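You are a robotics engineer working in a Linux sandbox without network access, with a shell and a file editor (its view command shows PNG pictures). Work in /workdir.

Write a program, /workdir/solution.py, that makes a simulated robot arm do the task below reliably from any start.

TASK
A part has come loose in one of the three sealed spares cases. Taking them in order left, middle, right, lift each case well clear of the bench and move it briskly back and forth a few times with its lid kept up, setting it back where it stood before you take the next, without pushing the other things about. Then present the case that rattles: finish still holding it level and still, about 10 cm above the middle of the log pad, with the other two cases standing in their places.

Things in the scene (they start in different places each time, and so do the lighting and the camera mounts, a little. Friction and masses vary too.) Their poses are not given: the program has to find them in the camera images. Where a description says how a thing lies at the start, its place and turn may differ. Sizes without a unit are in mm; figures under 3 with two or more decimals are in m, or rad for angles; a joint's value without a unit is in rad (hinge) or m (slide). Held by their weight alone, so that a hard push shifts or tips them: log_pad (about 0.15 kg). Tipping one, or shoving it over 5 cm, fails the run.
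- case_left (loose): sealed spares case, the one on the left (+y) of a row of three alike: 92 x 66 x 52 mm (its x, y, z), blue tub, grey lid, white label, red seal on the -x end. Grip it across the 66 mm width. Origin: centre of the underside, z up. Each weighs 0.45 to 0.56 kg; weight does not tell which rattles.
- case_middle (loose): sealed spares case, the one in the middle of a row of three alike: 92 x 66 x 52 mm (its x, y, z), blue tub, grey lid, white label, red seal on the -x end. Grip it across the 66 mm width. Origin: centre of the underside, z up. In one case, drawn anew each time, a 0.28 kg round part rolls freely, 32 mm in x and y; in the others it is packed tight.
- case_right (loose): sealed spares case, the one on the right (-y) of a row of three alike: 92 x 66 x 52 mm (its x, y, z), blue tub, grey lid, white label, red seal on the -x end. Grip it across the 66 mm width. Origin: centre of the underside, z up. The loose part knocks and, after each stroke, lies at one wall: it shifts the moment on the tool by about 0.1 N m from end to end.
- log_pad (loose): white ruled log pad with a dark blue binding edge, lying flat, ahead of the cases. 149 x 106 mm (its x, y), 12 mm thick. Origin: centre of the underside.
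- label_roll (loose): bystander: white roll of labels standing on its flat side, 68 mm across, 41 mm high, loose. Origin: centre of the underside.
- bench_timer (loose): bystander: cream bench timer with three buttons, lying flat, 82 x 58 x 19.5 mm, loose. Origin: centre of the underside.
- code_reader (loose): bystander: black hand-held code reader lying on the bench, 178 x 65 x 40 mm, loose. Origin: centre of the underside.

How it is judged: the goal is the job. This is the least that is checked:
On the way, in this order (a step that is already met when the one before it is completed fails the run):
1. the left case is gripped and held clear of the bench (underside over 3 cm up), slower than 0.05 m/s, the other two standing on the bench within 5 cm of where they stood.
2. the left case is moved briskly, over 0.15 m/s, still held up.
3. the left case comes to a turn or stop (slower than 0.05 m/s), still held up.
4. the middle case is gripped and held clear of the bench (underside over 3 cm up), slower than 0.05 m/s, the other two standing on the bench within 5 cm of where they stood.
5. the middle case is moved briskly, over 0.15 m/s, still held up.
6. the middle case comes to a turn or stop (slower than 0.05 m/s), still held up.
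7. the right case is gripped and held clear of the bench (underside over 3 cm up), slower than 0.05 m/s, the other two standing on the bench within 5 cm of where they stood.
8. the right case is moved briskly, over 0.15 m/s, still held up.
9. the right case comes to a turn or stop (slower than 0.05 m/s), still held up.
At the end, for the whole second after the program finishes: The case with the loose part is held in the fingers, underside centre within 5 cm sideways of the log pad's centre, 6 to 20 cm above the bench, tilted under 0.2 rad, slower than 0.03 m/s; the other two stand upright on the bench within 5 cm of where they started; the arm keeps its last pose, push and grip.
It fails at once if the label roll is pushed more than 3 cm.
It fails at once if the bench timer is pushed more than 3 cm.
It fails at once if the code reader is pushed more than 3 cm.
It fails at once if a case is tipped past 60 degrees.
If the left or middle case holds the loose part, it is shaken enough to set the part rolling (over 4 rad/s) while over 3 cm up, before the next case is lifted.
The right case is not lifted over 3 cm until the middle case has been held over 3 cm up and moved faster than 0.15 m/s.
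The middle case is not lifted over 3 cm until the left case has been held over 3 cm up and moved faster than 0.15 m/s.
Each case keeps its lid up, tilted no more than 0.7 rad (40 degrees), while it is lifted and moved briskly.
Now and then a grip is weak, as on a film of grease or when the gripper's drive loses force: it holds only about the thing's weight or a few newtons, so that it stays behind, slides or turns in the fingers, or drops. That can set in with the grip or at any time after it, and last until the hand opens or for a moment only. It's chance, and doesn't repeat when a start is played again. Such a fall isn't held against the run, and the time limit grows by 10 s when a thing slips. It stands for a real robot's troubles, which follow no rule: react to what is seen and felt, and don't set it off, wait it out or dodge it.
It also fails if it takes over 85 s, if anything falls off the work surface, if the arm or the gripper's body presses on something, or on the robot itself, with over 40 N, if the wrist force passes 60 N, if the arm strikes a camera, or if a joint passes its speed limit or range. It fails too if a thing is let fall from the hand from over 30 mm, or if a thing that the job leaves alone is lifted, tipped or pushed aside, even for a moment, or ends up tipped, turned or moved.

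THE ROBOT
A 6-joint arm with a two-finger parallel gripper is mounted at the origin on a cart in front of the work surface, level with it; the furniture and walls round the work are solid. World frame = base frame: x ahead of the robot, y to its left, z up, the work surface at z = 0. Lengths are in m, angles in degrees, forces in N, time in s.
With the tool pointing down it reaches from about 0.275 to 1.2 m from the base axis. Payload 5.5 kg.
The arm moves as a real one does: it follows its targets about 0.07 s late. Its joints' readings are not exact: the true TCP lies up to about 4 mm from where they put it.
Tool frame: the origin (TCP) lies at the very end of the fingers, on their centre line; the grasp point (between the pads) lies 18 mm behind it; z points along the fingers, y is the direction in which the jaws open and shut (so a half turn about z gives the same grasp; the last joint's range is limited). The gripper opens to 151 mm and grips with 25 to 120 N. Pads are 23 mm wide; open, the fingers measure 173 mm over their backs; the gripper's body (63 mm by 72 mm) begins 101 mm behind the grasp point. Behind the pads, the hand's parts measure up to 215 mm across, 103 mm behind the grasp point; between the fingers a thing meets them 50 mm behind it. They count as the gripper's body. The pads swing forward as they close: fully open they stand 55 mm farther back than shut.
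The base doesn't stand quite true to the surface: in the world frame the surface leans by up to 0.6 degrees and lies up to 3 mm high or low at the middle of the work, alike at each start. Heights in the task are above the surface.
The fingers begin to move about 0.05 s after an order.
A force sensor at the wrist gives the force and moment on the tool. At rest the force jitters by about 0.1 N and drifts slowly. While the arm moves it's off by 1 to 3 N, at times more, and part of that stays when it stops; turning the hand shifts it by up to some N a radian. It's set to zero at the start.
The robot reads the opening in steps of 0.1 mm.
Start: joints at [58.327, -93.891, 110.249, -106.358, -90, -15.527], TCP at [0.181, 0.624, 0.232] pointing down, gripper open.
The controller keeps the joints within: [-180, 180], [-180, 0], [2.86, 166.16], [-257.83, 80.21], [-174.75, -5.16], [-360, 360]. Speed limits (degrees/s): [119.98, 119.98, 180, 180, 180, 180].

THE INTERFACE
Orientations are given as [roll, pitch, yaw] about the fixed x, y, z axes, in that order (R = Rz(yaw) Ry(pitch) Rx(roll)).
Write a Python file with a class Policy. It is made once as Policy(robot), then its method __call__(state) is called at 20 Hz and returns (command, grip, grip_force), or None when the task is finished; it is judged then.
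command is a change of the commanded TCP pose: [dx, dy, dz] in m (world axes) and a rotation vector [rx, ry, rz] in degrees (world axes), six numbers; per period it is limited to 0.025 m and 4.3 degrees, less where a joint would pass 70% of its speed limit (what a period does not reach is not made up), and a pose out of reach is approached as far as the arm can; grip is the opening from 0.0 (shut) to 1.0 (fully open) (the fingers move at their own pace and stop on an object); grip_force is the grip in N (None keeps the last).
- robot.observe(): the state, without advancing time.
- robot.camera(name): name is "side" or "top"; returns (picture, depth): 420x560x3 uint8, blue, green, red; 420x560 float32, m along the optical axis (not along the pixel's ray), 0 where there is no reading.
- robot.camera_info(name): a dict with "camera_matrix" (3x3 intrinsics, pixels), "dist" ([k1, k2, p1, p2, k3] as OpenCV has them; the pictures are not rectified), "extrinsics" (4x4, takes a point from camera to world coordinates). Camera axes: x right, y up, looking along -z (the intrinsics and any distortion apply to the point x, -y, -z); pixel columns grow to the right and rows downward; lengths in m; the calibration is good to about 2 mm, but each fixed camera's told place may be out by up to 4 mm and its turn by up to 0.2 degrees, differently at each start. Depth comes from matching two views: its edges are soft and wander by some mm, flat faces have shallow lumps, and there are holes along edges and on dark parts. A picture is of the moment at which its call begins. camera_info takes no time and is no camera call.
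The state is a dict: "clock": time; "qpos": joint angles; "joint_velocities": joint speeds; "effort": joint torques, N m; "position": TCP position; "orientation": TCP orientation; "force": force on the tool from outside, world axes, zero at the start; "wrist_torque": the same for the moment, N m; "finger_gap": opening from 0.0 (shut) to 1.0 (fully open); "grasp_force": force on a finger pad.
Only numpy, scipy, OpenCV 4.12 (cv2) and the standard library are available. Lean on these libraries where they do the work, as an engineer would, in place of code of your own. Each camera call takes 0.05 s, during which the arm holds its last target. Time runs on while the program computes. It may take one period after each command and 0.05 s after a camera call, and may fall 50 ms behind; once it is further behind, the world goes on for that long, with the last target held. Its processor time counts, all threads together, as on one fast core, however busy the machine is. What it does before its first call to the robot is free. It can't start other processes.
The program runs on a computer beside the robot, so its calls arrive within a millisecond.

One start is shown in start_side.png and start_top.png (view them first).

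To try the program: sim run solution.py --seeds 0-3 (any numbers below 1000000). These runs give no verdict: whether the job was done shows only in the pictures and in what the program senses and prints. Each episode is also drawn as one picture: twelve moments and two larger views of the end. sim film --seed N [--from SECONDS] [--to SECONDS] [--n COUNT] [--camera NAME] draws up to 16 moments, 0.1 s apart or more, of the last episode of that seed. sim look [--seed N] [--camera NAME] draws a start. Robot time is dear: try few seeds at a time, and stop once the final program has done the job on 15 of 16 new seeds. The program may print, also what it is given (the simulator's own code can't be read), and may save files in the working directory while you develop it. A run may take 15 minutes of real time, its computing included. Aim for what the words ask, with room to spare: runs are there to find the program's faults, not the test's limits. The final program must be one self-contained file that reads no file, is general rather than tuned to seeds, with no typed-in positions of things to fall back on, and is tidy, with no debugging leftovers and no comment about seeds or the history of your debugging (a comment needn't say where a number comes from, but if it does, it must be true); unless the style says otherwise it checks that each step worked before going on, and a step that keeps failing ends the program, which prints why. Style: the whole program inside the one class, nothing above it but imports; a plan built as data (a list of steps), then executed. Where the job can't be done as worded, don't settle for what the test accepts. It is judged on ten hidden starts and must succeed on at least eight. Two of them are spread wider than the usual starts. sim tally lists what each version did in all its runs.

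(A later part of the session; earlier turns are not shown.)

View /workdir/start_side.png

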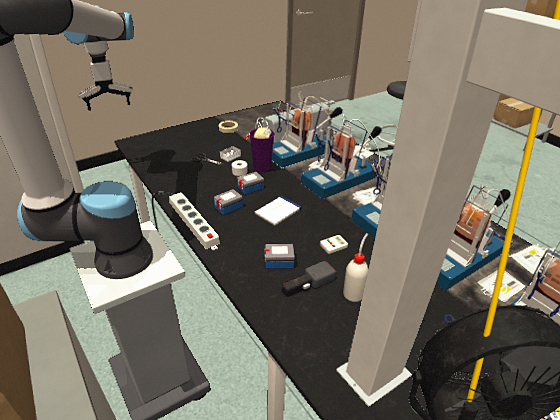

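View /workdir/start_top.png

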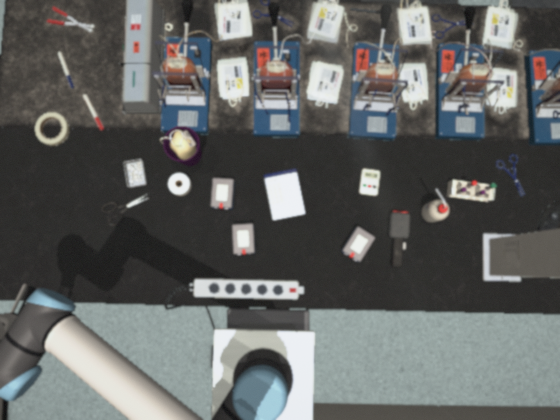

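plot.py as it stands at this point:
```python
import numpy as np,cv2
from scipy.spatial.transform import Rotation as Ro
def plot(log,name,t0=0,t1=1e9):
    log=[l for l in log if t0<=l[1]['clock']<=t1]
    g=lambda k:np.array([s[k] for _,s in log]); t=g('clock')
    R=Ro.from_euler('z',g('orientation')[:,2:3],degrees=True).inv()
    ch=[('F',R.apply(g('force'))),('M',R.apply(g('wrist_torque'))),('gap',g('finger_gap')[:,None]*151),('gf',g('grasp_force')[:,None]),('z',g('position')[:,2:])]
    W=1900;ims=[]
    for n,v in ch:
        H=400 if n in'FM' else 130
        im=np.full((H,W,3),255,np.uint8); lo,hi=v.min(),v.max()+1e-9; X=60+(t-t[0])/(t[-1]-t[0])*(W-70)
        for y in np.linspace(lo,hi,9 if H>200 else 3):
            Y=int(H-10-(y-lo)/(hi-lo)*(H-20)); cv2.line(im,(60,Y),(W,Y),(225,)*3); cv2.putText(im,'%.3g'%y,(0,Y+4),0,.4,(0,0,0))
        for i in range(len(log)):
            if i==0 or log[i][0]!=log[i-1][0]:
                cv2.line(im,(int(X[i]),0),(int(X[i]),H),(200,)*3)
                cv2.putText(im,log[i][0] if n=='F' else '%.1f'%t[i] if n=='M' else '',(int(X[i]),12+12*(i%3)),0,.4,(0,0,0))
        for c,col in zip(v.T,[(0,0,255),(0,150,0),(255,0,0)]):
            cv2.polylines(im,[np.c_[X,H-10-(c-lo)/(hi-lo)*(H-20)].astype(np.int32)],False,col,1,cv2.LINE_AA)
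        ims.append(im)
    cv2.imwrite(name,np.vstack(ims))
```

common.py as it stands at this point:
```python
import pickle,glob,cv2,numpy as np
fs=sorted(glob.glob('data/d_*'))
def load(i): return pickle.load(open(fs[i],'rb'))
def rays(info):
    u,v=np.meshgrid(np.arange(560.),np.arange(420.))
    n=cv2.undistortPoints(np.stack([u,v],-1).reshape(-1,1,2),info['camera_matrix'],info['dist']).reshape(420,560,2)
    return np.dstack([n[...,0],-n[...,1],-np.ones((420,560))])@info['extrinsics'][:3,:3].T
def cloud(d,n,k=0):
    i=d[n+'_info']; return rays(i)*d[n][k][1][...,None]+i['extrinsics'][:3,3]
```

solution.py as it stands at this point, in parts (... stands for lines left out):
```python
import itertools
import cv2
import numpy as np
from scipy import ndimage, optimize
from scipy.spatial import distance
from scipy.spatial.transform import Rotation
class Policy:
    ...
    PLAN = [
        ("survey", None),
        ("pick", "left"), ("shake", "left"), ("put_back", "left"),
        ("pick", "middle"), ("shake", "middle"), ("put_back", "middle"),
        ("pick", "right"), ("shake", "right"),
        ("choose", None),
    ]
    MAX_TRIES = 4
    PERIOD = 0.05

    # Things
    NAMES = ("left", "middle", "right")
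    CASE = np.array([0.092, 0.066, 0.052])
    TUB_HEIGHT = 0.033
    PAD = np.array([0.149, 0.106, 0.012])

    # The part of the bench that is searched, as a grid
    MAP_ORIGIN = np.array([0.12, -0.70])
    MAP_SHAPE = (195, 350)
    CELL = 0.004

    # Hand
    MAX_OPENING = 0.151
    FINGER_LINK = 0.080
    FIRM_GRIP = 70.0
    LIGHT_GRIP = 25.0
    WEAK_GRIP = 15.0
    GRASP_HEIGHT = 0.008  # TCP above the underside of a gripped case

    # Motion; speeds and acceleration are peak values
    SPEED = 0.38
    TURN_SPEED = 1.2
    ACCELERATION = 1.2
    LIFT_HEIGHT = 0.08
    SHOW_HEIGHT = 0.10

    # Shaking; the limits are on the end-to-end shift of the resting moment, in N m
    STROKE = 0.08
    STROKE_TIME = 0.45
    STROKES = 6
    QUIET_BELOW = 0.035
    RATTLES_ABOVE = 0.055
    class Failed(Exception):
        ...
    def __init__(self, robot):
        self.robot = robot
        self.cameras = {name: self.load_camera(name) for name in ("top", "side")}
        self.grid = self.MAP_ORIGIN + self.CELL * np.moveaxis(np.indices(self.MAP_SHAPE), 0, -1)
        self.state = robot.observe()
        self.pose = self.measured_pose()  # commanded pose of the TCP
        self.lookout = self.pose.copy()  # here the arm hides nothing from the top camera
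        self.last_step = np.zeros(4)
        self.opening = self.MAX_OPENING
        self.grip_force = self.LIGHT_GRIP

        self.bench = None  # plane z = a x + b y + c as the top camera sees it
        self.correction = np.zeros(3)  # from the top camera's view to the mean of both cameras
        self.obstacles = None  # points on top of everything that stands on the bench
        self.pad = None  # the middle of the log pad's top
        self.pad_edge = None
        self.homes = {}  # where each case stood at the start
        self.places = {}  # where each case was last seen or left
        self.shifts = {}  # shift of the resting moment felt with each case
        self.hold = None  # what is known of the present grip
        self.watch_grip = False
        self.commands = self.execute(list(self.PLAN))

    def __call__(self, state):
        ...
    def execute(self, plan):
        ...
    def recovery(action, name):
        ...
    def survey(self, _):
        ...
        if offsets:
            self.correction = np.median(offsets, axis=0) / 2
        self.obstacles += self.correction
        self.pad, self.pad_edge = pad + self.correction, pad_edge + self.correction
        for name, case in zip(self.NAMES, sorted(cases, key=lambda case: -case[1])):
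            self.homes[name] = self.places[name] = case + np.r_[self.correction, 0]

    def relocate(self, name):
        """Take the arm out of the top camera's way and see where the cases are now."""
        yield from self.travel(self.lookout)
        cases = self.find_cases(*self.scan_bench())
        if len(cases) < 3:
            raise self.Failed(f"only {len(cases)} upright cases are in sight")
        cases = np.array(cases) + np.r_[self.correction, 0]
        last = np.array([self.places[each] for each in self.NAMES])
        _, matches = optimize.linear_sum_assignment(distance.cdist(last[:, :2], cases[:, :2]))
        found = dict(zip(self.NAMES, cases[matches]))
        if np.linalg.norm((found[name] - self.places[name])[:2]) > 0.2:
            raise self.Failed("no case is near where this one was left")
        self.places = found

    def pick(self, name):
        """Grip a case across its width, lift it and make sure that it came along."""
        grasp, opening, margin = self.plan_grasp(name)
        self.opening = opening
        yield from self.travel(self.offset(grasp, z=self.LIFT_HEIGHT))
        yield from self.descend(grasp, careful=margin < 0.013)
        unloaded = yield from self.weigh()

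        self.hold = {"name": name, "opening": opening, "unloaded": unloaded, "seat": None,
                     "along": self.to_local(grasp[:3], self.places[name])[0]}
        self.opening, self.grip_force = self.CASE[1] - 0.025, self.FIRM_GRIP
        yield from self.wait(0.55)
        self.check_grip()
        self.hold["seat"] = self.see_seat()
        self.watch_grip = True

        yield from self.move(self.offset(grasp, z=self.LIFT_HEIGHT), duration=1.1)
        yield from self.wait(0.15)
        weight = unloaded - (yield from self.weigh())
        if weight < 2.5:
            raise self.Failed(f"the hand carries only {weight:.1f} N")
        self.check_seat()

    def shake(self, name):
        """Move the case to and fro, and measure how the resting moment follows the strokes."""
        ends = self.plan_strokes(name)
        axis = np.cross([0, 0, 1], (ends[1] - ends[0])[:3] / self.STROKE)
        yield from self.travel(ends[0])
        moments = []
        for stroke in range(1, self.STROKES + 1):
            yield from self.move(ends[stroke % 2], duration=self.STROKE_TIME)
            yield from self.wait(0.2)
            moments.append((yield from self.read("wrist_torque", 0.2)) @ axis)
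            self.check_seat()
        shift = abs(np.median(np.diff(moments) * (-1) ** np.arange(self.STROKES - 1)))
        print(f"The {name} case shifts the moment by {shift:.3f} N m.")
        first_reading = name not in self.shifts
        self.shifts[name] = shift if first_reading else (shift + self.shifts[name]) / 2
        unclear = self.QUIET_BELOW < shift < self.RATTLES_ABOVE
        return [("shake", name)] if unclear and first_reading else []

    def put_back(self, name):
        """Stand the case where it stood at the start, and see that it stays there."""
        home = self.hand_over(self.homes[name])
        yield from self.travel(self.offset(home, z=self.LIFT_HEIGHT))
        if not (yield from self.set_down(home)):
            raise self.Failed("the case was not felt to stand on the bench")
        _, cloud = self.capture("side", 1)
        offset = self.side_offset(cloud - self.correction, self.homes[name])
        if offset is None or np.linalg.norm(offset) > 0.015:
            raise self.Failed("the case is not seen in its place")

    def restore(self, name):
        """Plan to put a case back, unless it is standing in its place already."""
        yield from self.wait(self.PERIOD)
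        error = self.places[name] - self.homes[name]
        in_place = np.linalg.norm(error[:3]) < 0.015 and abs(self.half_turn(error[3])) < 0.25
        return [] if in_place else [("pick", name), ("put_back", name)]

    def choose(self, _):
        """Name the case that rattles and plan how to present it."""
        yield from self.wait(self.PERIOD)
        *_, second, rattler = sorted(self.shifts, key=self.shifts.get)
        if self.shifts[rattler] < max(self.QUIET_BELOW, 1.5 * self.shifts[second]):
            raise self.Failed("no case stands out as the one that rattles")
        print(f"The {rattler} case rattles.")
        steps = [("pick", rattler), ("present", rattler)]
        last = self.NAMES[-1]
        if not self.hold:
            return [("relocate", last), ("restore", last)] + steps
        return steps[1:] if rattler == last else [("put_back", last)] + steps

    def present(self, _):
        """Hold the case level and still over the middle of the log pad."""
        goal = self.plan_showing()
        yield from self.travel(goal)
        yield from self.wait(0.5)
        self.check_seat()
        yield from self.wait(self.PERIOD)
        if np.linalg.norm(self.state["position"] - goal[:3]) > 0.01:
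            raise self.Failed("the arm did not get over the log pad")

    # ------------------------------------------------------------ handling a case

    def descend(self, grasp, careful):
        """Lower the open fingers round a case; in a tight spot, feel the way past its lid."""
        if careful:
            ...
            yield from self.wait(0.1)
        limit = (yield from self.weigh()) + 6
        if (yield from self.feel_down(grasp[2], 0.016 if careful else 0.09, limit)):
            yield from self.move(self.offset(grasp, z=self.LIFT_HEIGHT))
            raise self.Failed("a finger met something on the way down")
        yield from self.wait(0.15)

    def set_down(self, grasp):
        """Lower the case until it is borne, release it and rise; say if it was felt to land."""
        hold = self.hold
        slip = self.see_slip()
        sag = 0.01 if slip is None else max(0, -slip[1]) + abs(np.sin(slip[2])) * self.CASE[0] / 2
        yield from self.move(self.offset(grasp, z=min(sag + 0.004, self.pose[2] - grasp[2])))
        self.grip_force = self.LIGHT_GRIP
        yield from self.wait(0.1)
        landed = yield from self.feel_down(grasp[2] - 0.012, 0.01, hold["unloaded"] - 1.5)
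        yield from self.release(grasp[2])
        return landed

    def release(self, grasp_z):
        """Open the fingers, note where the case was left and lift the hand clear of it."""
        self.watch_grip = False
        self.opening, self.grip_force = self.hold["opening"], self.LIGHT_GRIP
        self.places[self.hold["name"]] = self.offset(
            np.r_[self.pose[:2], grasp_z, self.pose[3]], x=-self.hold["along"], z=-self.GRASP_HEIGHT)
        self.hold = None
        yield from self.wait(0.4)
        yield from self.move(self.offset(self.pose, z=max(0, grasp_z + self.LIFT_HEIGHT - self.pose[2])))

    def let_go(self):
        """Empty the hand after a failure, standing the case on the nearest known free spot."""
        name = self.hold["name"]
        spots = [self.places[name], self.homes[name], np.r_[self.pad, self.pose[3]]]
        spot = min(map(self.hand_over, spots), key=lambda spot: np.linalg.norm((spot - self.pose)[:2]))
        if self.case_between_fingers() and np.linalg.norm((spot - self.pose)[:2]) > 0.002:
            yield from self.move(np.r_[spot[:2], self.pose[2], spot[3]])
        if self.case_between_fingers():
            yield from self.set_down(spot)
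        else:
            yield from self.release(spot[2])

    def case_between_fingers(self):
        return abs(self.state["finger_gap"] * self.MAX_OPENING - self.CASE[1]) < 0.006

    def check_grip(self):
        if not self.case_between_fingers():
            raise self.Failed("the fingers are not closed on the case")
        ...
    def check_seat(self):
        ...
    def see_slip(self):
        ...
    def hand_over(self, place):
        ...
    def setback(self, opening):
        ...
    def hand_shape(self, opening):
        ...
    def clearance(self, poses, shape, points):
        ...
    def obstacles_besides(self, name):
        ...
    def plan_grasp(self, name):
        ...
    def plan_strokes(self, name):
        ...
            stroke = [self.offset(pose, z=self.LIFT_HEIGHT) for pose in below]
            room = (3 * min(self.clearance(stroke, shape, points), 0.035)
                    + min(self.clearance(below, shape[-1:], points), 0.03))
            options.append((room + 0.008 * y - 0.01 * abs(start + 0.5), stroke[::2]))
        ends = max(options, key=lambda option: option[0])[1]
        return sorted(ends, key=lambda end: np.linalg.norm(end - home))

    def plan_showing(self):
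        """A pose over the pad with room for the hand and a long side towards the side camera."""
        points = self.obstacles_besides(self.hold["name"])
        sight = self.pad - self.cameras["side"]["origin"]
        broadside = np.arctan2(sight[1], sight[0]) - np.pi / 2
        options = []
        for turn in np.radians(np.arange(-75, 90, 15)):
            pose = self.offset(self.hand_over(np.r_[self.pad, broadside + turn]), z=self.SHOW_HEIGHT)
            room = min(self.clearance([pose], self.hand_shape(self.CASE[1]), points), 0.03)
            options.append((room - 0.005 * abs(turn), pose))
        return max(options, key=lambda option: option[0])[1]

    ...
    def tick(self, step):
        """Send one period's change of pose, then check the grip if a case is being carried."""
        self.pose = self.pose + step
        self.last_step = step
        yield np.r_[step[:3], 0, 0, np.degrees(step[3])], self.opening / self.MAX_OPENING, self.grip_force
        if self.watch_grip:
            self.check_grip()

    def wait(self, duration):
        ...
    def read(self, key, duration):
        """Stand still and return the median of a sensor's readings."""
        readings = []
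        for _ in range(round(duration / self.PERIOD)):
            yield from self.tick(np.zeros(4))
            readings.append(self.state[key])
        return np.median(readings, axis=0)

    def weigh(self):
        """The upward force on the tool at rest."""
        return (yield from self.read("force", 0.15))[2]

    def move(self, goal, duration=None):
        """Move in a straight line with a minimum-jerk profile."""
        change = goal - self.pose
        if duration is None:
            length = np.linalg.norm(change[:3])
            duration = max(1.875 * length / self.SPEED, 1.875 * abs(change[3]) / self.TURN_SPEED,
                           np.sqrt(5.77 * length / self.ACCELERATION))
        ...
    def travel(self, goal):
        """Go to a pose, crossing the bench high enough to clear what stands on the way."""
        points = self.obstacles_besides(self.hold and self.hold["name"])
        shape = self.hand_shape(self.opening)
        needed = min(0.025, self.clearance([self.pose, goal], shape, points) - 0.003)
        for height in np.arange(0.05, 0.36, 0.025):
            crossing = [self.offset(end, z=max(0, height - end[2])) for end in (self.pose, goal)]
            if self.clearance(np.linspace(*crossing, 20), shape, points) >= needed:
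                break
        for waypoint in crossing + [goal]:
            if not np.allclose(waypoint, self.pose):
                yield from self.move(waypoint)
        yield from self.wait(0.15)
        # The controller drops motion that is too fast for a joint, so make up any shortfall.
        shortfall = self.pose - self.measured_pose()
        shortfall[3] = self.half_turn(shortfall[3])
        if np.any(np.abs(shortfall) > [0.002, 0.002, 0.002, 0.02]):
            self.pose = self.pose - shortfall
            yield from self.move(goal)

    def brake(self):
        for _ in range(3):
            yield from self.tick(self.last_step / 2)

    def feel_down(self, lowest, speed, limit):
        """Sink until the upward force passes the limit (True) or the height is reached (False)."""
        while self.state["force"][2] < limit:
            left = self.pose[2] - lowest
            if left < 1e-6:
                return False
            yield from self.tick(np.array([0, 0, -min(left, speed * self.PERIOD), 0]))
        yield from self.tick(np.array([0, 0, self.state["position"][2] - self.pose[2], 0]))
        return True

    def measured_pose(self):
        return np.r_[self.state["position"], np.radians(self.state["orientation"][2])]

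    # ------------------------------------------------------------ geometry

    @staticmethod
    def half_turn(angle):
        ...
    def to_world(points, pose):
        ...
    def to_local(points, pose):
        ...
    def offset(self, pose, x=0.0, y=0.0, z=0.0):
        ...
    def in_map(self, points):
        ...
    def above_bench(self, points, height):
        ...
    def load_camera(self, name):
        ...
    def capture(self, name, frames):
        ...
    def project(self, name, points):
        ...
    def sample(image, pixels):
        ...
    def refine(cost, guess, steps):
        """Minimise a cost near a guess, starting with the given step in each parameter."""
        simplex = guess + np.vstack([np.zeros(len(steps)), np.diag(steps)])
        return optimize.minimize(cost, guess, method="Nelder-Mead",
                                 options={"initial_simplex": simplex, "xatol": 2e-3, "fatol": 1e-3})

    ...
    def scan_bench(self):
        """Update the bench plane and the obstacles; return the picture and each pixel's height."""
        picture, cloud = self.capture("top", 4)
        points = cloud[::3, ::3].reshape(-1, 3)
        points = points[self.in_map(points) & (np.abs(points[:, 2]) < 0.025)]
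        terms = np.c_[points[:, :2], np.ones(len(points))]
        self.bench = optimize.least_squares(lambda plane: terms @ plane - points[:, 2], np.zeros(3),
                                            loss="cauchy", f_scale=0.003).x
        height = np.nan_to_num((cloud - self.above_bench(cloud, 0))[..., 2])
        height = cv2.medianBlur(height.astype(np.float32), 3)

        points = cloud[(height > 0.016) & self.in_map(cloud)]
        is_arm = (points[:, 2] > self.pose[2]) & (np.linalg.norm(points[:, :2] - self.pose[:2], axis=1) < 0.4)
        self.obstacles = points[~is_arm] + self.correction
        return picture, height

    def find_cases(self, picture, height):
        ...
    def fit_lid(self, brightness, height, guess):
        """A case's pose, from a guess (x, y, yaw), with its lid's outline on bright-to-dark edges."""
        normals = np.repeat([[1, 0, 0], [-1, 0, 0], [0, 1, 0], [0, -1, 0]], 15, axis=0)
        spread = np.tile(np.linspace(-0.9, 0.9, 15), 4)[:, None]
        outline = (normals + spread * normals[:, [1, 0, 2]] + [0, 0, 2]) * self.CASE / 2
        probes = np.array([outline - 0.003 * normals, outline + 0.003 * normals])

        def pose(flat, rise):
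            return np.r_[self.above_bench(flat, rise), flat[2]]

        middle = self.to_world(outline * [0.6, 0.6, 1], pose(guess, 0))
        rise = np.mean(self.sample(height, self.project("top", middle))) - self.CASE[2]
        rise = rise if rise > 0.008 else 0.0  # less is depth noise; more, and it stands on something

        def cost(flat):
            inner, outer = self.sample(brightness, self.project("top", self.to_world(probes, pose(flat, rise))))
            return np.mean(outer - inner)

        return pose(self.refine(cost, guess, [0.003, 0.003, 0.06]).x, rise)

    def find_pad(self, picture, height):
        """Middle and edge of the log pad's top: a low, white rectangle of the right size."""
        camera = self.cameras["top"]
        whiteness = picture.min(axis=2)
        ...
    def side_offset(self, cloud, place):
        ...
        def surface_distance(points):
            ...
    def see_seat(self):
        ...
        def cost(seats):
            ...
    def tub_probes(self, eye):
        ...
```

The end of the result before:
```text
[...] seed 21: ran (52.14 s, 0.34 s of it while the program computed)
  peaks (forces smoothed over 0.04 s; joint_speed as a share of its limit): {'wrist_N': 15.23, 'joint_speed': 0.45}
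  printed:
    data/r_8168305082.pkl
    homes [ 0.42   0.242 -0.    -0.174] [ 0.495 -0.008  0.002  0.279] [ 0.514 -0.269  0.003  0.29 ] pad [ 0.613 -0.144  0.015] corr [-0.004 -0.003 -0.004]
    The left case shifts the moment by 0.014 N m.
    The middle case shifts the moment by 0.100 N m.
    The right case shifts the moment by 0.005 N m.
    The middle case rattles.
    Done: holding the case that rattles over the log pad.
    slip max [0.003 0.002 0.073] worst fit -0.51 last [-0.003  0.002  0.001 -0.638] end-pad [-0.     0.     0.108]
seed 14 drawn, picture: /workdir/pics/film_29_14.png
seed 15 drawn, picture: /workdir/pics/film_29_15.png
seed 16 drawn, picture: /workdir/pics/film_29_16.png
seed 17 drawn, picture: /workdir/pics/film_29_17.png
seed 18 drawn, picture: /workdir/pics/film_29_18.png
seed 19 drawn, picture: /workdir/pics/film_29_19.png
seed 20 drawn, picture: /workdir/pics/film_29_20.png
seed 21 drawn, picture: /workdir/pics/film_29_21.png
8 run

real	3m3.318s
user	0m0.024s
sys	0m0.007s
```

```bash
cd /workdir; cat > t5.py <<'E'
import pickle
from plot import *
np.set_printoptions(precision=3,suppress=True,linewidth=200)
L=lambda n:pickle.load(open('data/r_%s.pkl'%n,'rb'))
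rows=[]
for n,idx in (('8166266339',(18,19,20,21,22)),('8096485933',(0,1,2,3,-1)),('8168305082',(18,19,20,21,-1))):
    log,seats,*_=L(n)
    for i in idx: print(seats[i][:5])
    rows.append(np.hstack([cv2.resize(seats[i][5],None,fx=4.5,fy=4.5,interpolation=cv2.INTER_NEAREST) for i in idx]))
cv2.imwrite('pics/s.png',np.vstack(rows))
log=L('8161525724')[0]
for t,s in log:
    if 27.7<s['clock']<29.5: print(t,round(s['clock'],2),s['position'][2].round(4),s['force'],round(s['grasp_force'],1),round(s['finger_gap']*151,1))
plot(log,'pics/p0.png')
E
python3 t5.py
```

View /workdir/pics/s.png

View /workdir/pics/p0.png

```text
(33.55, 'grip', 'right', array([-0.009, -0.023,  0.653]), np.float64(-0.4535817503929138))
(35.0, 'grip', 'right', array([-0.001, -0.02 ,  0.404]), np.float64(-0.47160154581069946))
(35.2, 'set_down', 'right', array([-0.   , -0.021,  0.402]), np.float64(-0.468401700258255))
(52.1583, 'grip', 'right', array([ 0.012, -0.023,  0.208]), np.float64(-0.44156914949417114))
(53.6083, 'grip', 'right', array([ 0.009, -0.02 ,  0.21 ]), np.float64(-0.46972715854644775))
(8.925, 'grip', 'left', array([ 0.   , -0.004,  0.032]), np.float64(-0.2829224169254303))
(10.375, 'grip', 'left', array([ 0.   , -0.006, -0.002]), np.float64(-0.5502074360847473))
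(11.425, 'shake', 'left', array([ 0.001, -0.006, -0.004]), np.float64(-0.5433223843574524))
(12.325, 'shake', 'left', array([ 0.   , -0.006, -0.002]), np.float64(-0.5501713156700134))
(47.025, 'present', 'right', array([ 0.006, -0.006, -0.   ]), np.float64(-0.6327037811279297))
(33.1417, 'grip', 'right', array([ 0.001, -0.005,  0.072]), np.float64(-0.5142734050750732))
(34.5917, 'grip', 'right', array([ 0.001, -0.003,  0.031]), np.float64(-0.568587064743042))
(36.0917, 'shake', 'right', array([ 0.002, -0.004,  0.042]), np.float64(-0.5267436504364014))
(36.9917, 'shake', 'right', array([ 0.001, -0.004,  0.042]), np.float64(-0.5658740401268005))
(50.7417, 'present', 'middle', array([-0.004, -0.001,  0.001]), np.float64(-0.6375910639762878))
set_down 27.74 0.0221 [ 0.439 -0.936 -7.55 ] 76.4 64.8
set_down 27.79 0.016 [-1.039 -0.489 -7.237] 76.4 64.8
set_down 27.84 0.0126 [-0.18  -0.606 -7.102] 76.4 64.8
set_down 27.89 0.0114 [ 0.022 -0.55  -5.67 ] 76.3 64.8
set_down 27.94 0.0112 [ 0.462 -0.409 -4.73 ] 76.3 64.8
set_down 27.99 0.0113 [ 0.198 -0.403 -4.324] 76.3 64.8
set_down 28.04 0.0111 [ 0.262 -0.39  -4.377] 76.3 64.8
set_down 28.09 0.0107 [-0.228 -0.776 -4.568] 66.9 65.0
set_down 28.14 0.0102 [ 0.827  1.479 -0.331] 11.4 66.0
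set_down 28.19 0.0099 [0.017 0.908 0.3  ] 6.4 66.0
set_down 28.24 0.0096 [0.226 0.979 0.292] 5.9 66.0
set_down 28.29 0.0095 [0.4   0.983 0.742] 5.8 66.0
set_down 28.39 0.0094 [0.204 0.937 0.638] 5.8 66.0
set_down 28.44 0.0094 [0.124 1.151 0.636] 5.8 66.0
set_down 28.49 0.0094 [0.244 0.923 0.493] 5.8 66.0
set_down 28.54 0.0094 [0.228 0.999 0.439] 5.8 66.0
set_down 28.59 0.0094 [0.313 0.932 0.574] 5.8 66.0
set_down 28.64 0.0094 [ 0.127 -0.351  0.095] 0.0 72.3
set_down 28.69 0.0094 [-0.025 -0.377  0.35 ] 0.0 80.4
set_down 28.74 0.0094 [-0.056 -0.366  0.37 ] 0.0 88.4
set_down 28.79 0.0094 [-0.081 -0.292  0.302] 0.0 96.4
set_down 28.84 0.0094 [ 0.015 -0.417  0.186] 0.0 101.8
set_down 28.89 0.0094 [-0.016 -0.242  0.14 ] 0.0 102.0
set_down 28.94 0.0094 [-0.027 -0.223  0.064] 0.0 102.0
set_down 28.99 0.0094 [ 0.25  -0.336 -0.162] 0.0 102.0
set_down 29.04 0.0098 [-0.349 -0.481 -1.245] 0.0 102.0
set_down 29.09 0.0117 [ 0.534 -0.62  -2.242] 0.0 102.0
set_down 29.14 0.0159 [-0.372 -0.566 -2.329] 0.0 102.0
set_down 29.19 0.023 [-1.948  0.413 -1.721] 0.0 102.0
set_down 29.24 0.0327 [-1.285 -0.184 -1.595] 0.0 102.0
set_down 29.29 0.044 [-0.956  0.403 -1.273] 0.0 102.0
set_down 29.34 0.0558 [-0.763  1.039 -0.238] 0.0 102.0
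set_down 29.39 0.0668 [-1.52  -0.778  1.822] 0.0 102.0
set_down 29.44 0.0759 [-0.952 -0.627  2.65 ] 0.0 102.0
set_down 29.49 0.0823 [-0.099 -0.566  3.018] 0.0 102.0
```

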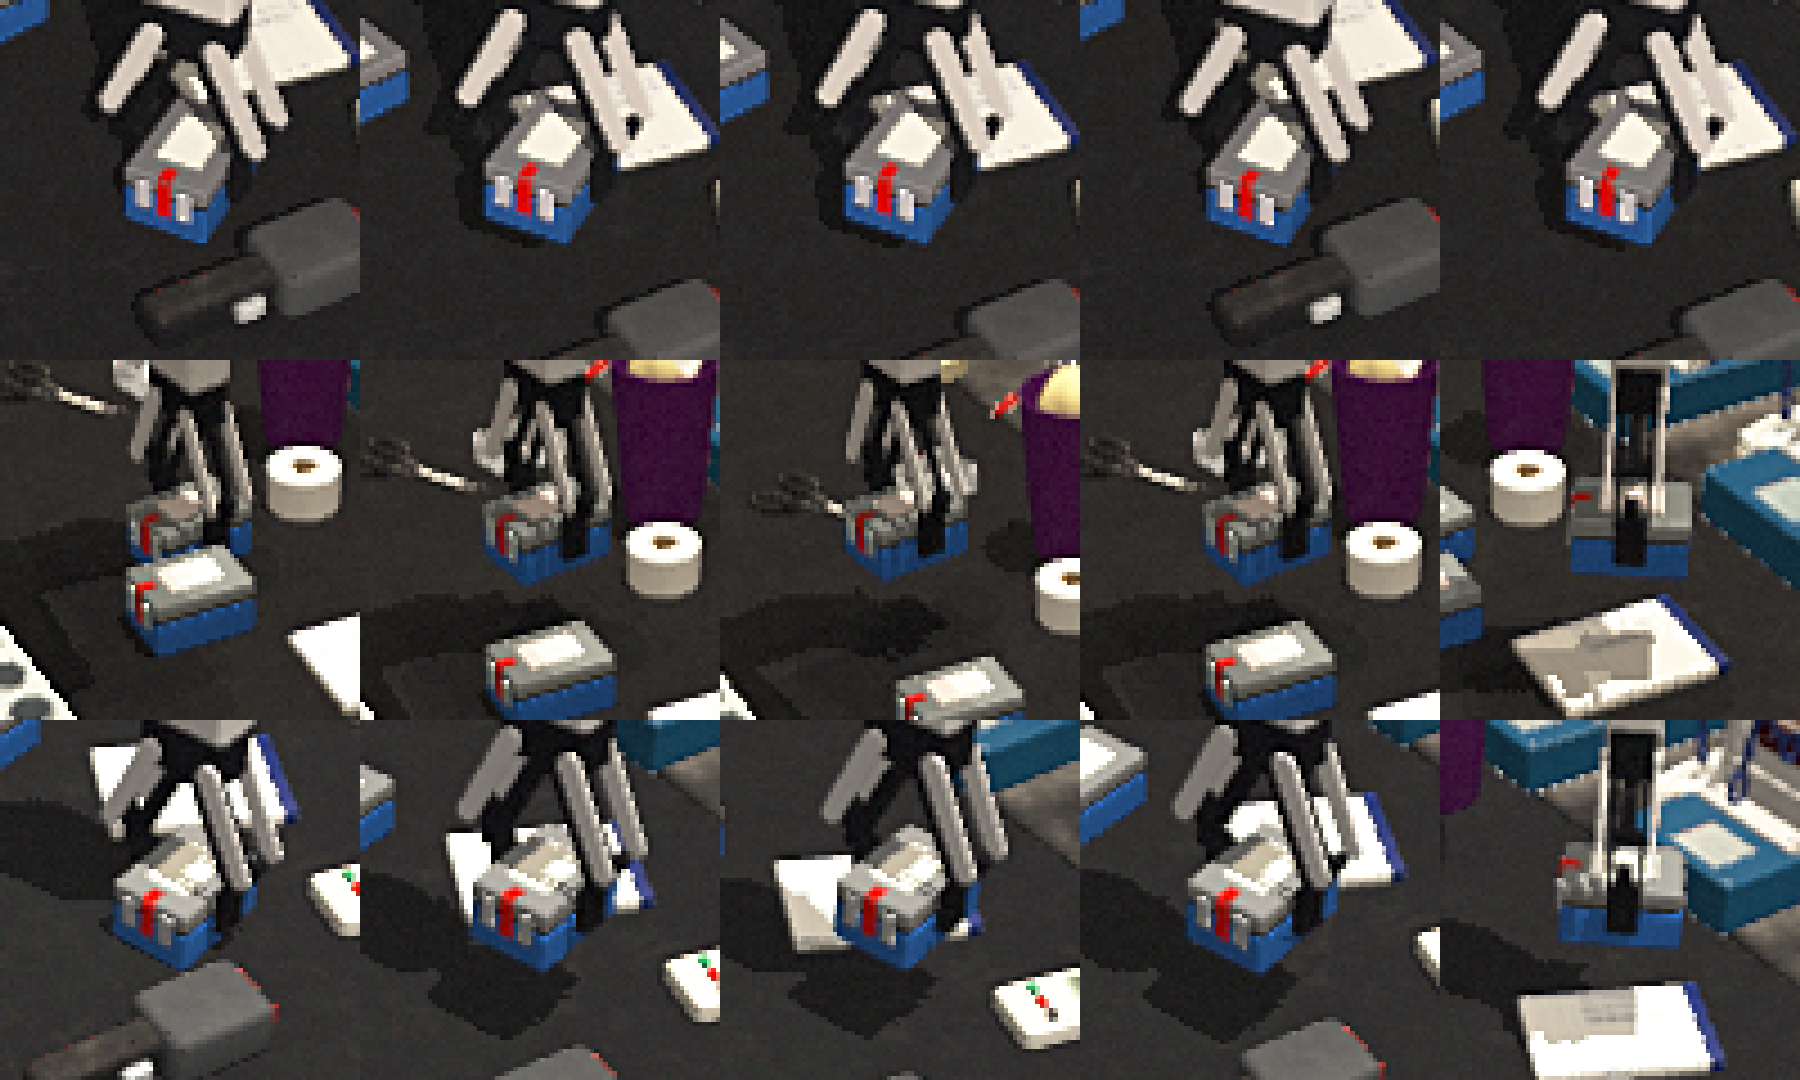

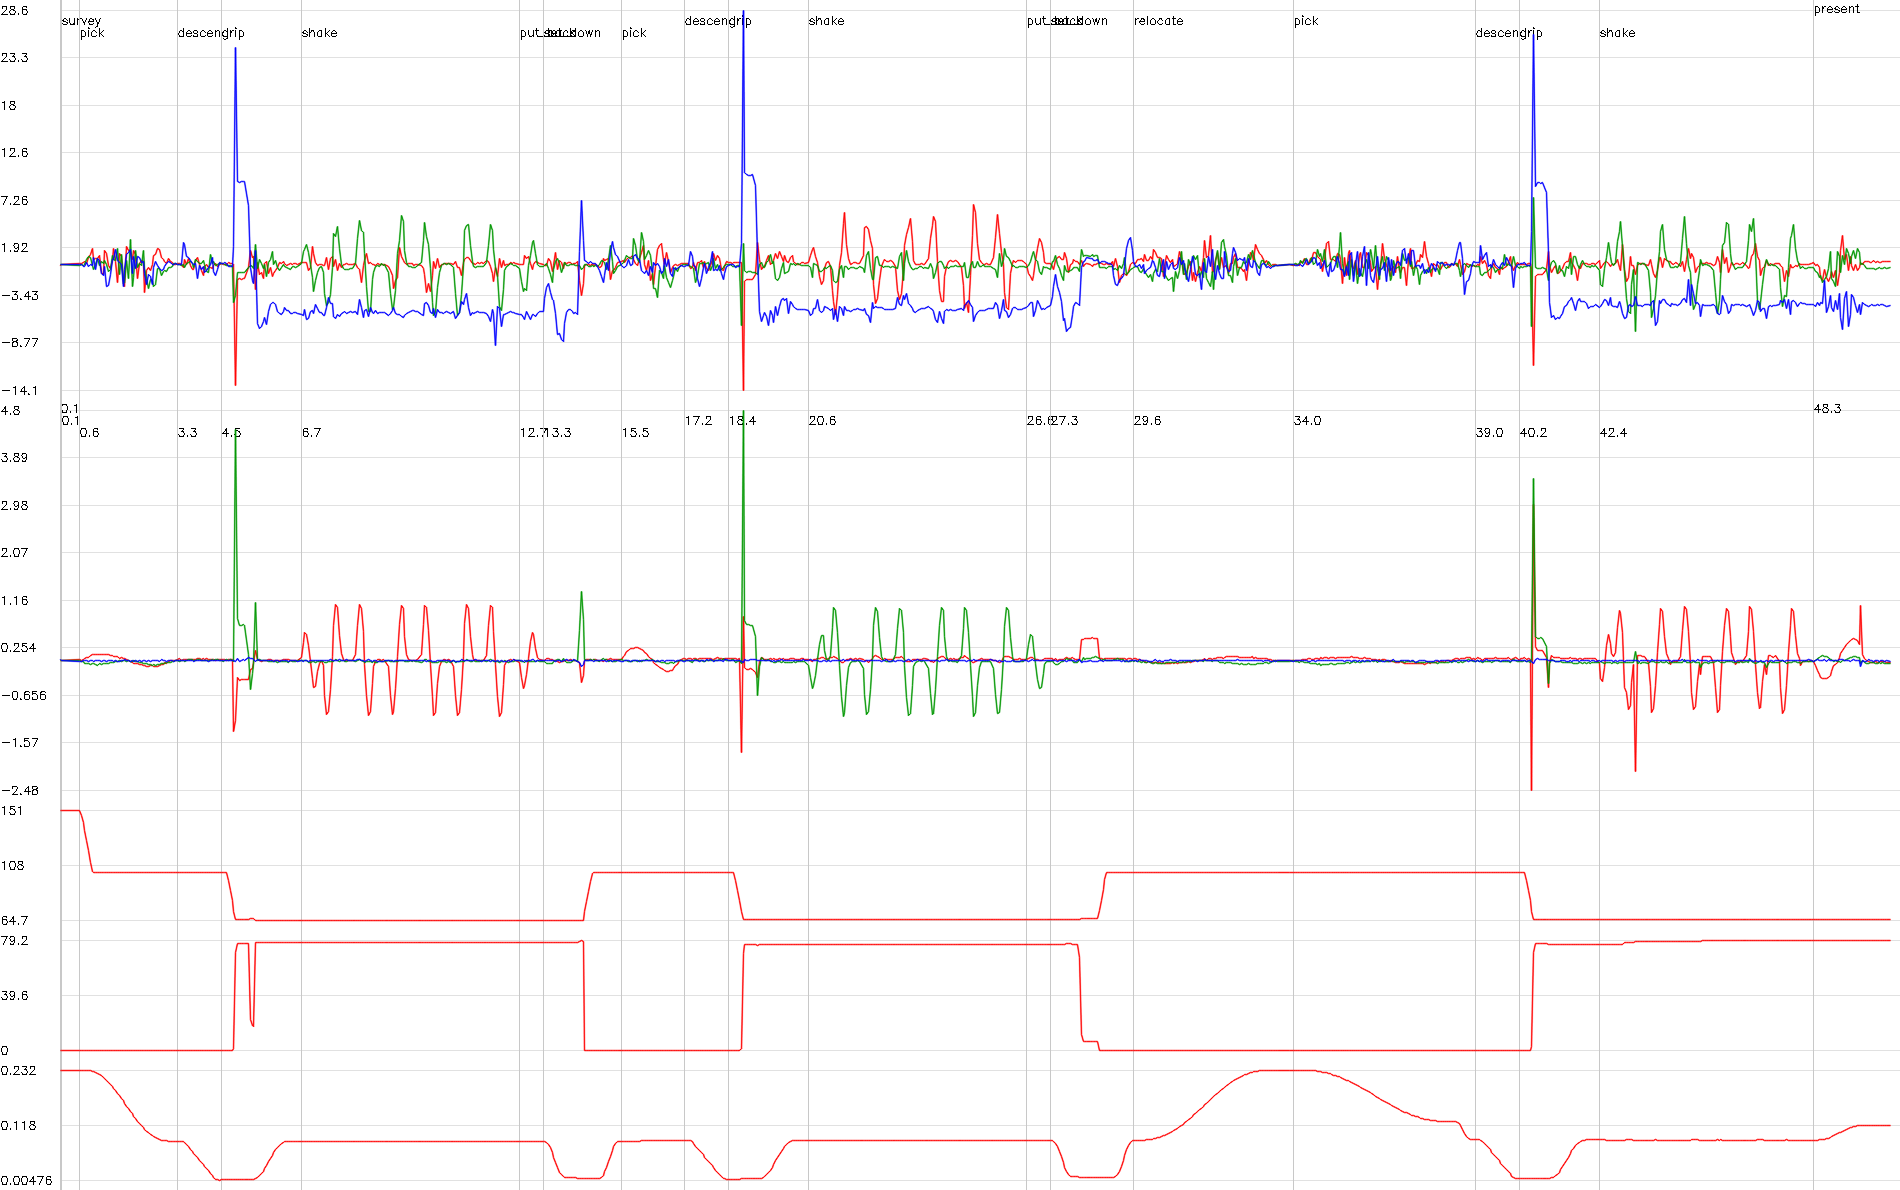

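```bash
cd /workdir; cp solution.py v2.py.bak; cat > ed.py <<'E'
import re
s=open('solution.py').read()
def rep(a,b):
    global s
    assert s.count(a)==1,a
    s=s.replace(a,b)
def meth(name,new):
    global s
    m=re.search(r'    def %s\(.*?\n\n(?=    (def |@|# ---))'%name,s,re.S); assert m,name
    s=s[:m.start()]+(new.strip('\n')+'\n\n' if new else '')+s[m.end():]
def save(): open('solution.py','w').write(s)
E
python3 - <<'E'
from ed import *
rep("""    FIRM_GRIP = 70.0
    LIGHT_GRIP = 25.0
    WEAK_GRIP = 15.0
""","""    GRIP_FORCE = 55.0
    WEAK_GRIP = 15.0
""")
rep("SPEED = 0.38","SPEED = 0.40")
rep("        self.grip_force = self.LIGHT_GRIP\n\n","\n")
rep("self.opening / self.MAX_OPENING, self.grip_force","self.opening / self.MAX_OPENING, self.GRIP_FORCE")
rep("        self.shifts = {}","        self.lost = set()  # cases that were not seen to stand where they were left\n        self.shifts = {}")
meth('relocate','''
    def relocate(self, name):
        """If a case is lost, take the arm out of the top camera's way and find it again."""
        if name not in self.lost:
            return
        yield from self.travel(self.lookout)
        cases = self.find_cases(*self.scan_bench())
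        if len(cases) < 3:
            raise self.Failed(f"only {len(cases)} upright cases are in sight")
        cases = np.array(cases) + np.r_[self.correction, 0]
        last = np.array([self.places[each] for each in self.NAMES])
        costs = distance.cdist(last[:, :2], cases[:, :2], "sqeuclidean")
        self.places = dict(zip(self.NAMES, cases[optimize.linear_sum_assignment(costs)[1]]))
        self.lost.clear()
''')
meth('pick','''
    def pick(self, name):
        """Grip a case across its width, lift it and make sure that it came along."""
        grasp, self.opening, margin = self.plan_grasp(name)
        yield from self.travel(self.offset(grasp, z=self.LIFT_HEIGHT))
        self.lost.add(name)
        yield from self.descend(grasp, tight=margin < 0.013)
        unloaded = yield from self.weigh()

        self.hold = {"name": name, "opening": self.opening, "unloaded": unloaded,
                     "along": self.to_local(grasp[:3], self.places[name])[0]}
        self.opening = self.CASE[1] - 0.02
        yield from self.wait(0.5)
        self.check_grip()
        self.hold["image_shift"] = self.see_first_seat()
        self.watch_grip = True

        yield from self.move(self.offset(self.pose, z=self.LIFT_HEIGHT), duration=1.1)
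        yield from self.check_load(max_tilt=0.25)
''')
rep("""@ axis)
            self.check_seat()""","""@ axis)
            self.check_seat(max_tilt=0.25)""")
meth('put_back','''
    def put_back(self, name):
        """Stand the case where it stood at the start, and see that it stays there."""
        home = self.hand_over(self.homes[name])
        yield from self.travel(self.offset(home, z=self.LIFT_HEIGHT))
        yield from self.set_down(home)
        if name in self.lost or not self.at_home(name):
            raise self.Failed("the case is not seen standing in its place")
''')
meth('restore','''
    def restore(self, name):
        """Plan to put a case back, unless it is standing in its place already."""
        yield from self.wait(self.PERIOD)
        return [] if self.at_home(name) else [("pick", name), ("put_back", name)]
''')
meth('choose','''
    def choose(self, _):
        """Name the case that rattles and plan how to present it."""
        yield from self.wait(self.PERIOD)
        *_, second, rattler = sorted(self.shifts, key=self.shifts.get)
        if self.shifts[rattler] < max(self.QUIET_BELOW, 1.5 * self.shifts[second]):
            raise self.Failed("no case stands out as the one that rattles")
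        print(f"The {rattler} case rattles.")
        steps = [("pick", rattler), ("present", rattler)]
        last = self.NAMES[-1]
        if not self.hold:
            return [("relocate", last), ("restore", last)] + steps
        return steps[1:] if rattler == last else [("put_back", last)] + steps
''')
meth('present','''
    def present(self, _):
        """Hold the case level and still over the middle of the log pad."""
        goal = self.plan_showing()
        yield from self.travel(goal)
        yield from self.check_load(max_tilt=0.12)
        yield from self.wait(self.PERIOD)
        if np.linalg.norm(self.state["position"] - goal[:3]) > 0.01:
            raise self.Failed("the arm did not get over the log pad")
''')
meth('descend','''
    def descend(self, grasp, tight):
        """Lower the open fingers round a case; if one touches something, try to either side."""
        over_lid = self.CASE[2] - self.GRASP_HEIGHT - self.setback(self.opening) + 0.01
        for aside in (0, 0.006, -0.006):
            careful = tight or aside != 0
            if careful:
                yield from self.move(np.r_[self.pose[:2], grasp[2] + over_lid, self.pose[3]])
                yield from self.move(self.offset(grasp, y=aside, z=over_lid))
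            limit = (yield from self.weigh()) + (3 if careful else 6)
            if not (yield from self.feel_down(grasp[2], 0.015 if careful else 0.1, limit)):
                return
        yield from self.move(self.offset(self.pose, z=self.LIFT_HEIGHT))
        raise self.Failed("the fingers keep meeting something on the way down")
''')
meth('set_down','''
    def set_down(self, grasp):
        """Lower the case until its weight is off the wrist, release it and lift the hand clear."""
        name, unloaded = self.hold["name"], self.hold["unloaded"]
        self.watch_grip = False
        along, up, tilt = self.see_seat()
        landing = grasp[2] + max(0, -up) + abs(np.sin(tilt)) * self.CASE[0] / 2
        borne = False
        for lowest, speed, limit in ((landing + 0.007, 0.1, unloaded - 0.7),
                                     (grasp[2] - 0.012, 0.01, unloaded - 1.5)):
            while not borne and (yield from self.feel_down(lowest, speed, limit)):
                borne = not self.case_between_fingers() or (yield from self.weigh()) > unloaded - 2.2
        stood = borne and self.case_between_fingers()

        self.places[name] = self.offset(grasp, x=along - self.hold["along"], z=-self.GRASP_HEIGHT)
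        self.opening, self.hold = self.hold["opening"], None
        yield from self.wait(0.35)
        yield from self.move(self.offset(grasp, z=max(self.LIFT_HEIGHT, self.pose[2] - grasp[2])))
        offset = self.side_offset(self.capture("side", 2)[1] - self.correction, self.places[name])
        if stood and offset is not None and np.linalg.norm(offset) < 0.015:
            self.lost.discard(name)
''')
meth('release','')
meth('let_go','''
    def let_go(self):
        """Empty the hand after a failure, standing the case on the nearest free spot."""
        spot = np.r_[self.above_bench(self.pose, self.GRASP_HEIGHT + self.correction[2]), self.pose[3]]
        if self.case_between_fingers():
            spot = self.plan_landing(spot)
            yield from self.move(np.r_[spot[:2], self.pose[2], spot[3]])
        yield from self.set_down(spot)

    def at_home(self, name):
        error = self.places[name] - self.homes[name]
        return np.linalg.norm(error[:3]) < 0.018 and abs(self.half_turn(error[3])) < 0.25
''')
rep("self.CASE[1]) < 0.006","self.CASE[1]) < 0.005")
meth('check_seat','''
    def check_load(self, max_tilt):
        weight = self.hold["unloaded"] - (yield from self.weigh())
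        if weight < 2.0:
            raise self.Failed(f"the hand carries only {weight:.1f} N")
        self.check_seat(max_tilt)

    def check_seat(self, max_tilt):
        along, up, tilt = self.see_seat()
        if abs(along) > 0.016 or abs(up) > 0.009 or abs(tilt) > max_tilt:
            raise self.Failed(f"the case has slid {np.hypot(along, up) * 1000:.0f} mm "
                              f"and turned {abs(tilt):.2f} rad in the fingers")
''')
meth('see_slip','')
rep('''    def plan_showing(self):''','''    def plan_landing(self, below):
        """The pose nearest to the one given that stands the held case on bare bench or the pad."""
        name = self.hold["name"]
        points = self.obstacles_besides(name)
        shape = self.hand_shape(self.CASE[1])
        spots = [(self.hand_over(place), True) for place in (self.homes[name], np.r_[self.pad, below[3]])]
        spots += [(self.offset(below, x, y), False)
                  for x, y in itertools.product(np.linspace(-0.08, 0.08, 9), repeat=2)]
        spots.sort(key=lambda spot: np.linalg.norm((spot[0] - below)[:2]))
        return next(spot for spot, known in spots if known or self.clearance([spot], shape, points) > 0.02)

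    def plan_showing(self):''')
meth('weigh','''
    def weigh(self):
        """The upward force on the tool once it has come to rest."""
        yield from self.wait(0.1)
        return (yield from self.read("force", 0.15))[2]
''')
meth('move','''
    def path(self, start, goal, shares):
        """Poses on the line from start to goal, bent outward where it comes near the base."""
        poses = start + np.outer(shares, goal - start)
        keep_out = min(np.hypot(*start[:2]), np.hypot(*goal[:2]), self.INNER_RADIUS)
        poses[:, :2] *= np.maximum(1, keep_out / np.linalg.norm(poses[:, :2], axis=1, keepdims=True))
        return poses

    def move(self, goal, duration=None):
        """Move with a minimum-jerk profile; a long move cruises between two such ramps."""
        cruise = 1
        if duration is None:
            length = max(np.linalg.norm((goal - self.pose)[:3]),
                         abs(goal[3] - self.pose[3]) * self.SPEED / self.TURN_SPEED)
            duration = np.sqrt(5.77 * length / self.ACCELERATION)
            if 1.875 * length > self.SPEED * duration:
                duration = 1.875 * self.SPEED / self.ACCELERATION
                cruise = round(length / self.SPEED / self.PERIOD)
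        phase = np.linspace(0, 1, max(1, round(duration / self.PERIOD)) + 1)
        steps = np.convolve(np.diff(phase ** 3 * (10 - 15 * phase + 6 * phase ** 2)), np.ones(cruise) / cruise)
        for pose in self.path(self.pose, goal, np.cumsum(steps)):
            yield from self.tick(pose - self.pose)
''')
rep("self.clearance(np.linspace(*crossing, 20), shape, points)","self.clearance(self.path(*crossing, np.linspace(0, 1, 25)), shape, points)")
rep("    LIFT_HEIGHT = 0.08\n","    INNER_RADIUS = 0.38\n    LIFT_HEIGHT = 0.08\n")
meth('feel_down','''
    def feel_down(self, lowest, speed, limit):
        """Sink to a height; stop and return True if the force passes the limit or a case drops."""
        rate = 0.0
        while (left := self.pose[2] - lowest) > 1e-6:
            if self.state["force"][2] > limit or (self.hold and not self.case_between_fingers()):
                yield from self.tick(np.array([0, 0, max(0, self.state["position"][2] - self.pose[2]), 0]))
                return True
            rate = min(speed, rate + self.SINK_ACCELERATION * self.PERIOD, np.sqrt(self.SINK_ACCELERATION * left))
            yield from self.tick(np.array([0, 0, -min(left, rate * self.PERIOD), 0]))
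        return False
''')
rep("    ACCELERATION = 1.2\n","    ACCELERATION = 1.2\n    SINK_ACCELERATION = 0.5\n")
rep("        self.obstacles = points[~is_arm] + self.correction\n","""        kerb = self.above_bench(self.grid[::3, ::3], 0.005)  # stands in for where the bench has ended
        kerb = kerb[self.sample(height, self.project("top", kerb)) < -0.05]
        self.obstacles = np.vstack([points[~is_arm], kerb]) + self.correction
""")
meth('see_seat','''
    def see_first_seat(self):
        """Pixels between where a case just gripped is seen and where the hand's pose puts it."""
        mismatch = self.view_tub()
        shifts = np.mgrid[-4:4.1:0.25, -4:4.1:0.25].reshape(2, -1).T
        costs = mismatch(np.zeros(3), shifts[:, None]) + 0.005 * np.linalg.norm(shifts, axis=1)
        return shifts[np.argmin(costs)] if costs.min() < -self.MIN_TUB_MATCH else np.zeros(2)

    def see_seat(self):
        """How far the held case is seen to have slid (along, up) and tilted between the jaws.

        Seen from its end, a slide and a tilt look alike, so the least movement that explains
        the picture is preferred. If the tub is hidden, no movement is seen.
        """
        mismatch = self.view_tub()

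        def cost(seats):
            return mismatch(seats, self.hold["image_shift"]) + np.linalg.norm(seats * [3, 3, 0.15], axis=-1)

        guesses = np.mgrid[-0.024:0.025:0.008, -0.032:0.009:0.004, -0.75:0.76:0.125].reshape(3, -1).T
        seat = self.refine(cost, guesses[np.argmin(cost(guesses))], [0.004, 0.002, 0.06])
        return seat if mismatch(seat, self.hold["image_shift"]) < -self.MIN_TUB_MATCH else np.zeros(3)

    def view_tub(self):
        """Take a side picture; return a measure of how badly seats match the blue tub's edges."""
        centre = self.offset(self.measured_pose(), x=-self.hold["along"], z=self.CASE[2] / 2 - self.GRASP_HEIGHT)
        centre[:3] += self.correction
        picture, depth = self.robot.camera("side")
        camera = self.cameras["side"]
        anchor, *tips = self.project("side", self.to_world(np.eye(4, 3, -1) * 0.01, centre))
        to_pixels = (np.array(tips) - anchor) / 0.01

        hsv = cv2.cvtColor(picture, cv2.COLOR_BGR2HSV)
        near = depth < (centre[:3] - camera["origin"]) @ camera["axes"][:, 2] + 0.13
        blue = (cv2.inRange(hsv, *self.TUB_HSV) > 0) & near
        blue = cv2.GaussianBlur(blue.astype(np.float32), (0, 0), 0.8)
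        probes = self.tub_probes(self.to_local(camera["origin"], centre))

        def mismatch(seats, image_shift):
            seats = np.atleast_2d(seats)
            turns = Rotation.from_rotvec(seats[:, 2:] * [0, -1, 0]).as_matrix()
            points = probes[:, None] @ turns + (seats[:, [0, 0, 1]] * [1, 0, 1])[:, None]
            inner, outer = self.sample(blue, anchor + points @ to_pixels + image_shift)
            return np.mean(outer - inner, axis=-1).squeeze()

        return mismatch
''')
rep('''"fatol": 1e-3})''','''"fatol": 1e-3}).x''')
rep("[0.003, 0.003, 0.06]).x, rise)","[0.003, 0.003, 0.06]), rise)")
rep("    TUB_HEIGHT = 0.033\n","    TUB_HEIGHT = 0.033\n    TUB_HSV = ((103, 75, 35), (118, 255, 255))\n    MIN_TUB_MATCH = 0.25\n")
save()
E
cat > t6.py <<'E'
import pickle,glob,sys
from solution import *
from common import load
np.set_printoptions(precision=3,suppress=True,linewidth=200)
class R:
    def camera_info(s,n): return s.info
    def observe(s): return s.st
    def camera(s,n): return s.img
for f in sorted(glob.glob('data/r_*')):
    log,seats,corr,info=pickle.load(open(f,'rb'))
    r=R(); r.info=info; r.st=log[0][1]; p=Policy(r); p.correction=corr; out=[]; sh=[]
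    for x in seats:
        im=np.zeros((420,560,3),np.uint8); d=np.zeros((420,560),np.float32); im[x[7]]=x[5]; d[x[7]]=x[6]; r.img=im,d
        p.state=x[8]
        if x[9]['seat'] is None: p.hold=dict(x[9]); p.hold['image_shift']=p.see_first_seat(); sh.append(p.hold['image_shift'])
        else: out.append(p.see_seat())
    # sensitivity: turn the last (broadside) picture about the case
    c=p.project('side',p.state['position']+[0,0,.018])[::-1]; M=cv2.getRotationMatrix2D(tuple(c),9,1)
    r.img=cv2.warpAffine(im,M,(560,420)),cv2.warpAffine(d,M,(560,420),flags=0)
    print(f[7:],abs(np.array(out)).max(0),out[-1],'turned',p.see_seat(),np.array(sh).ravel(),'w %.1f'%(x[9]['unloaded']-log[-1][1]['force'][2]))
class R2:
    def __init__(s,d): s.d=d; s.k=0
    def observe(s): return s.d['st']
    def camera_info(s,n): return s.d[n+'_info']
    def camera(s,n): s.k+=1; return s.d[n][s.k%3]
rs=[]
for i in range(16):
    p=Policy(R2(load(i))); pic,h=p.scan_bench()
    for c in p.find_cases(pic,h):
        g=np.dstack(np.meshgrid(np.linspace(-.027,.027,8),np.linspace(-.02,.02,8),.052)).reshape(-1,3)
        rs.append(p.sample(h,p.project('top',p.to_world(g,c))).mean()-.052)
print(len(rs),np.mean(rs),np.std(rs),max(rs))
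E
python3 t6.py
```

```text
7903979613.pkl [0.003 0.001 0.017] [-0.003 -0.     0.007] turned [-0.002 -0.002 -0.178] [ 0.   -0.25  0.   -0.25  0.   -0.25  0.   -0.25] w 5.2
7903981119.pkl [0.003 0.001 0.016] [ 0.001 -0.001 -0.012] turned [ 0.003 -0.002 -0.173] [ 0.    0.25 -0.25 -0.5   0.25  0.75 -0.25 -0.5 ] w 5.1
7903981798.pkl [0.001 0.003 0.007] [0.    0.003 0.002] turned [ 0.003  0.006 -0.178] [1.   0.25 1.25 0.5  1.75 1.  ] w 5.3
8095981148.pkl [0.003 0.002 0.064] [ 0.003  0.002 -0.008] turned [ 0.006  0.003 -0.184] [ 0.75 -0.75  0.5   0.5   1.   -0.5 ] w 4.9
8095981149.pkl [0.002 0.003 0.029] [ 0.002  0.003 -0.029] turned [ 0.004  0.004 -0.193] [ 0.25  0.25  0.75 -0.5   1.   -0.5 ] w 5.1
8096485933.pkl [0.002 0.004 0.013] [ 0.002  0.002 -0.   ] turned [ 0.005  0.004 -0.177] [0.5  0.   1.5  0.25 2.   0.75] w 4.8
8096521044.pkl [0.004 0.001 0.015] [0.004 0.    0.008] turned [ 0.007  0.002 -0.168] [ 0.5   0.    0.75  0.25  1.   -0.5   0.5   0.  ] w 5.3
8152433242.pkl [0.002 0.002 0.009] [-0.002  0.001 -0.005] turned [-0.002 -0.    -0.17 ] [-0.25  0.    0.25 -0.75  0.5   0.5  -0.25  0.  ] w 4.8
8161525724.pkl [0.003 0.004 0.048] [0.003 0.004 0.   ] turned [ 0.005  0.004 -0.187] [ 0.   -0.75  0.   -0.25  0.25 -1.25] w 4.7
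8166266339.pkl [0.002 0.005 0.157] [ 0.001 -0.005  0.111] turned [-0.009 -0.014  0.552] [1.   0.25 1.25 0.5  1.25 1.25 1.25 1.25 1.25 1.  ] w 1.2
8168305082.pkl [0.003 0.002 0.037] [-0.003  0.002  0.002] turned [ 0.001  0.002 -0.184] [ 0.25  0.    0.75  0.    0.75  0.    0.75 -0.25] w 4.8
48 -0.00021636672 0.0014528483 0.0032852143
```

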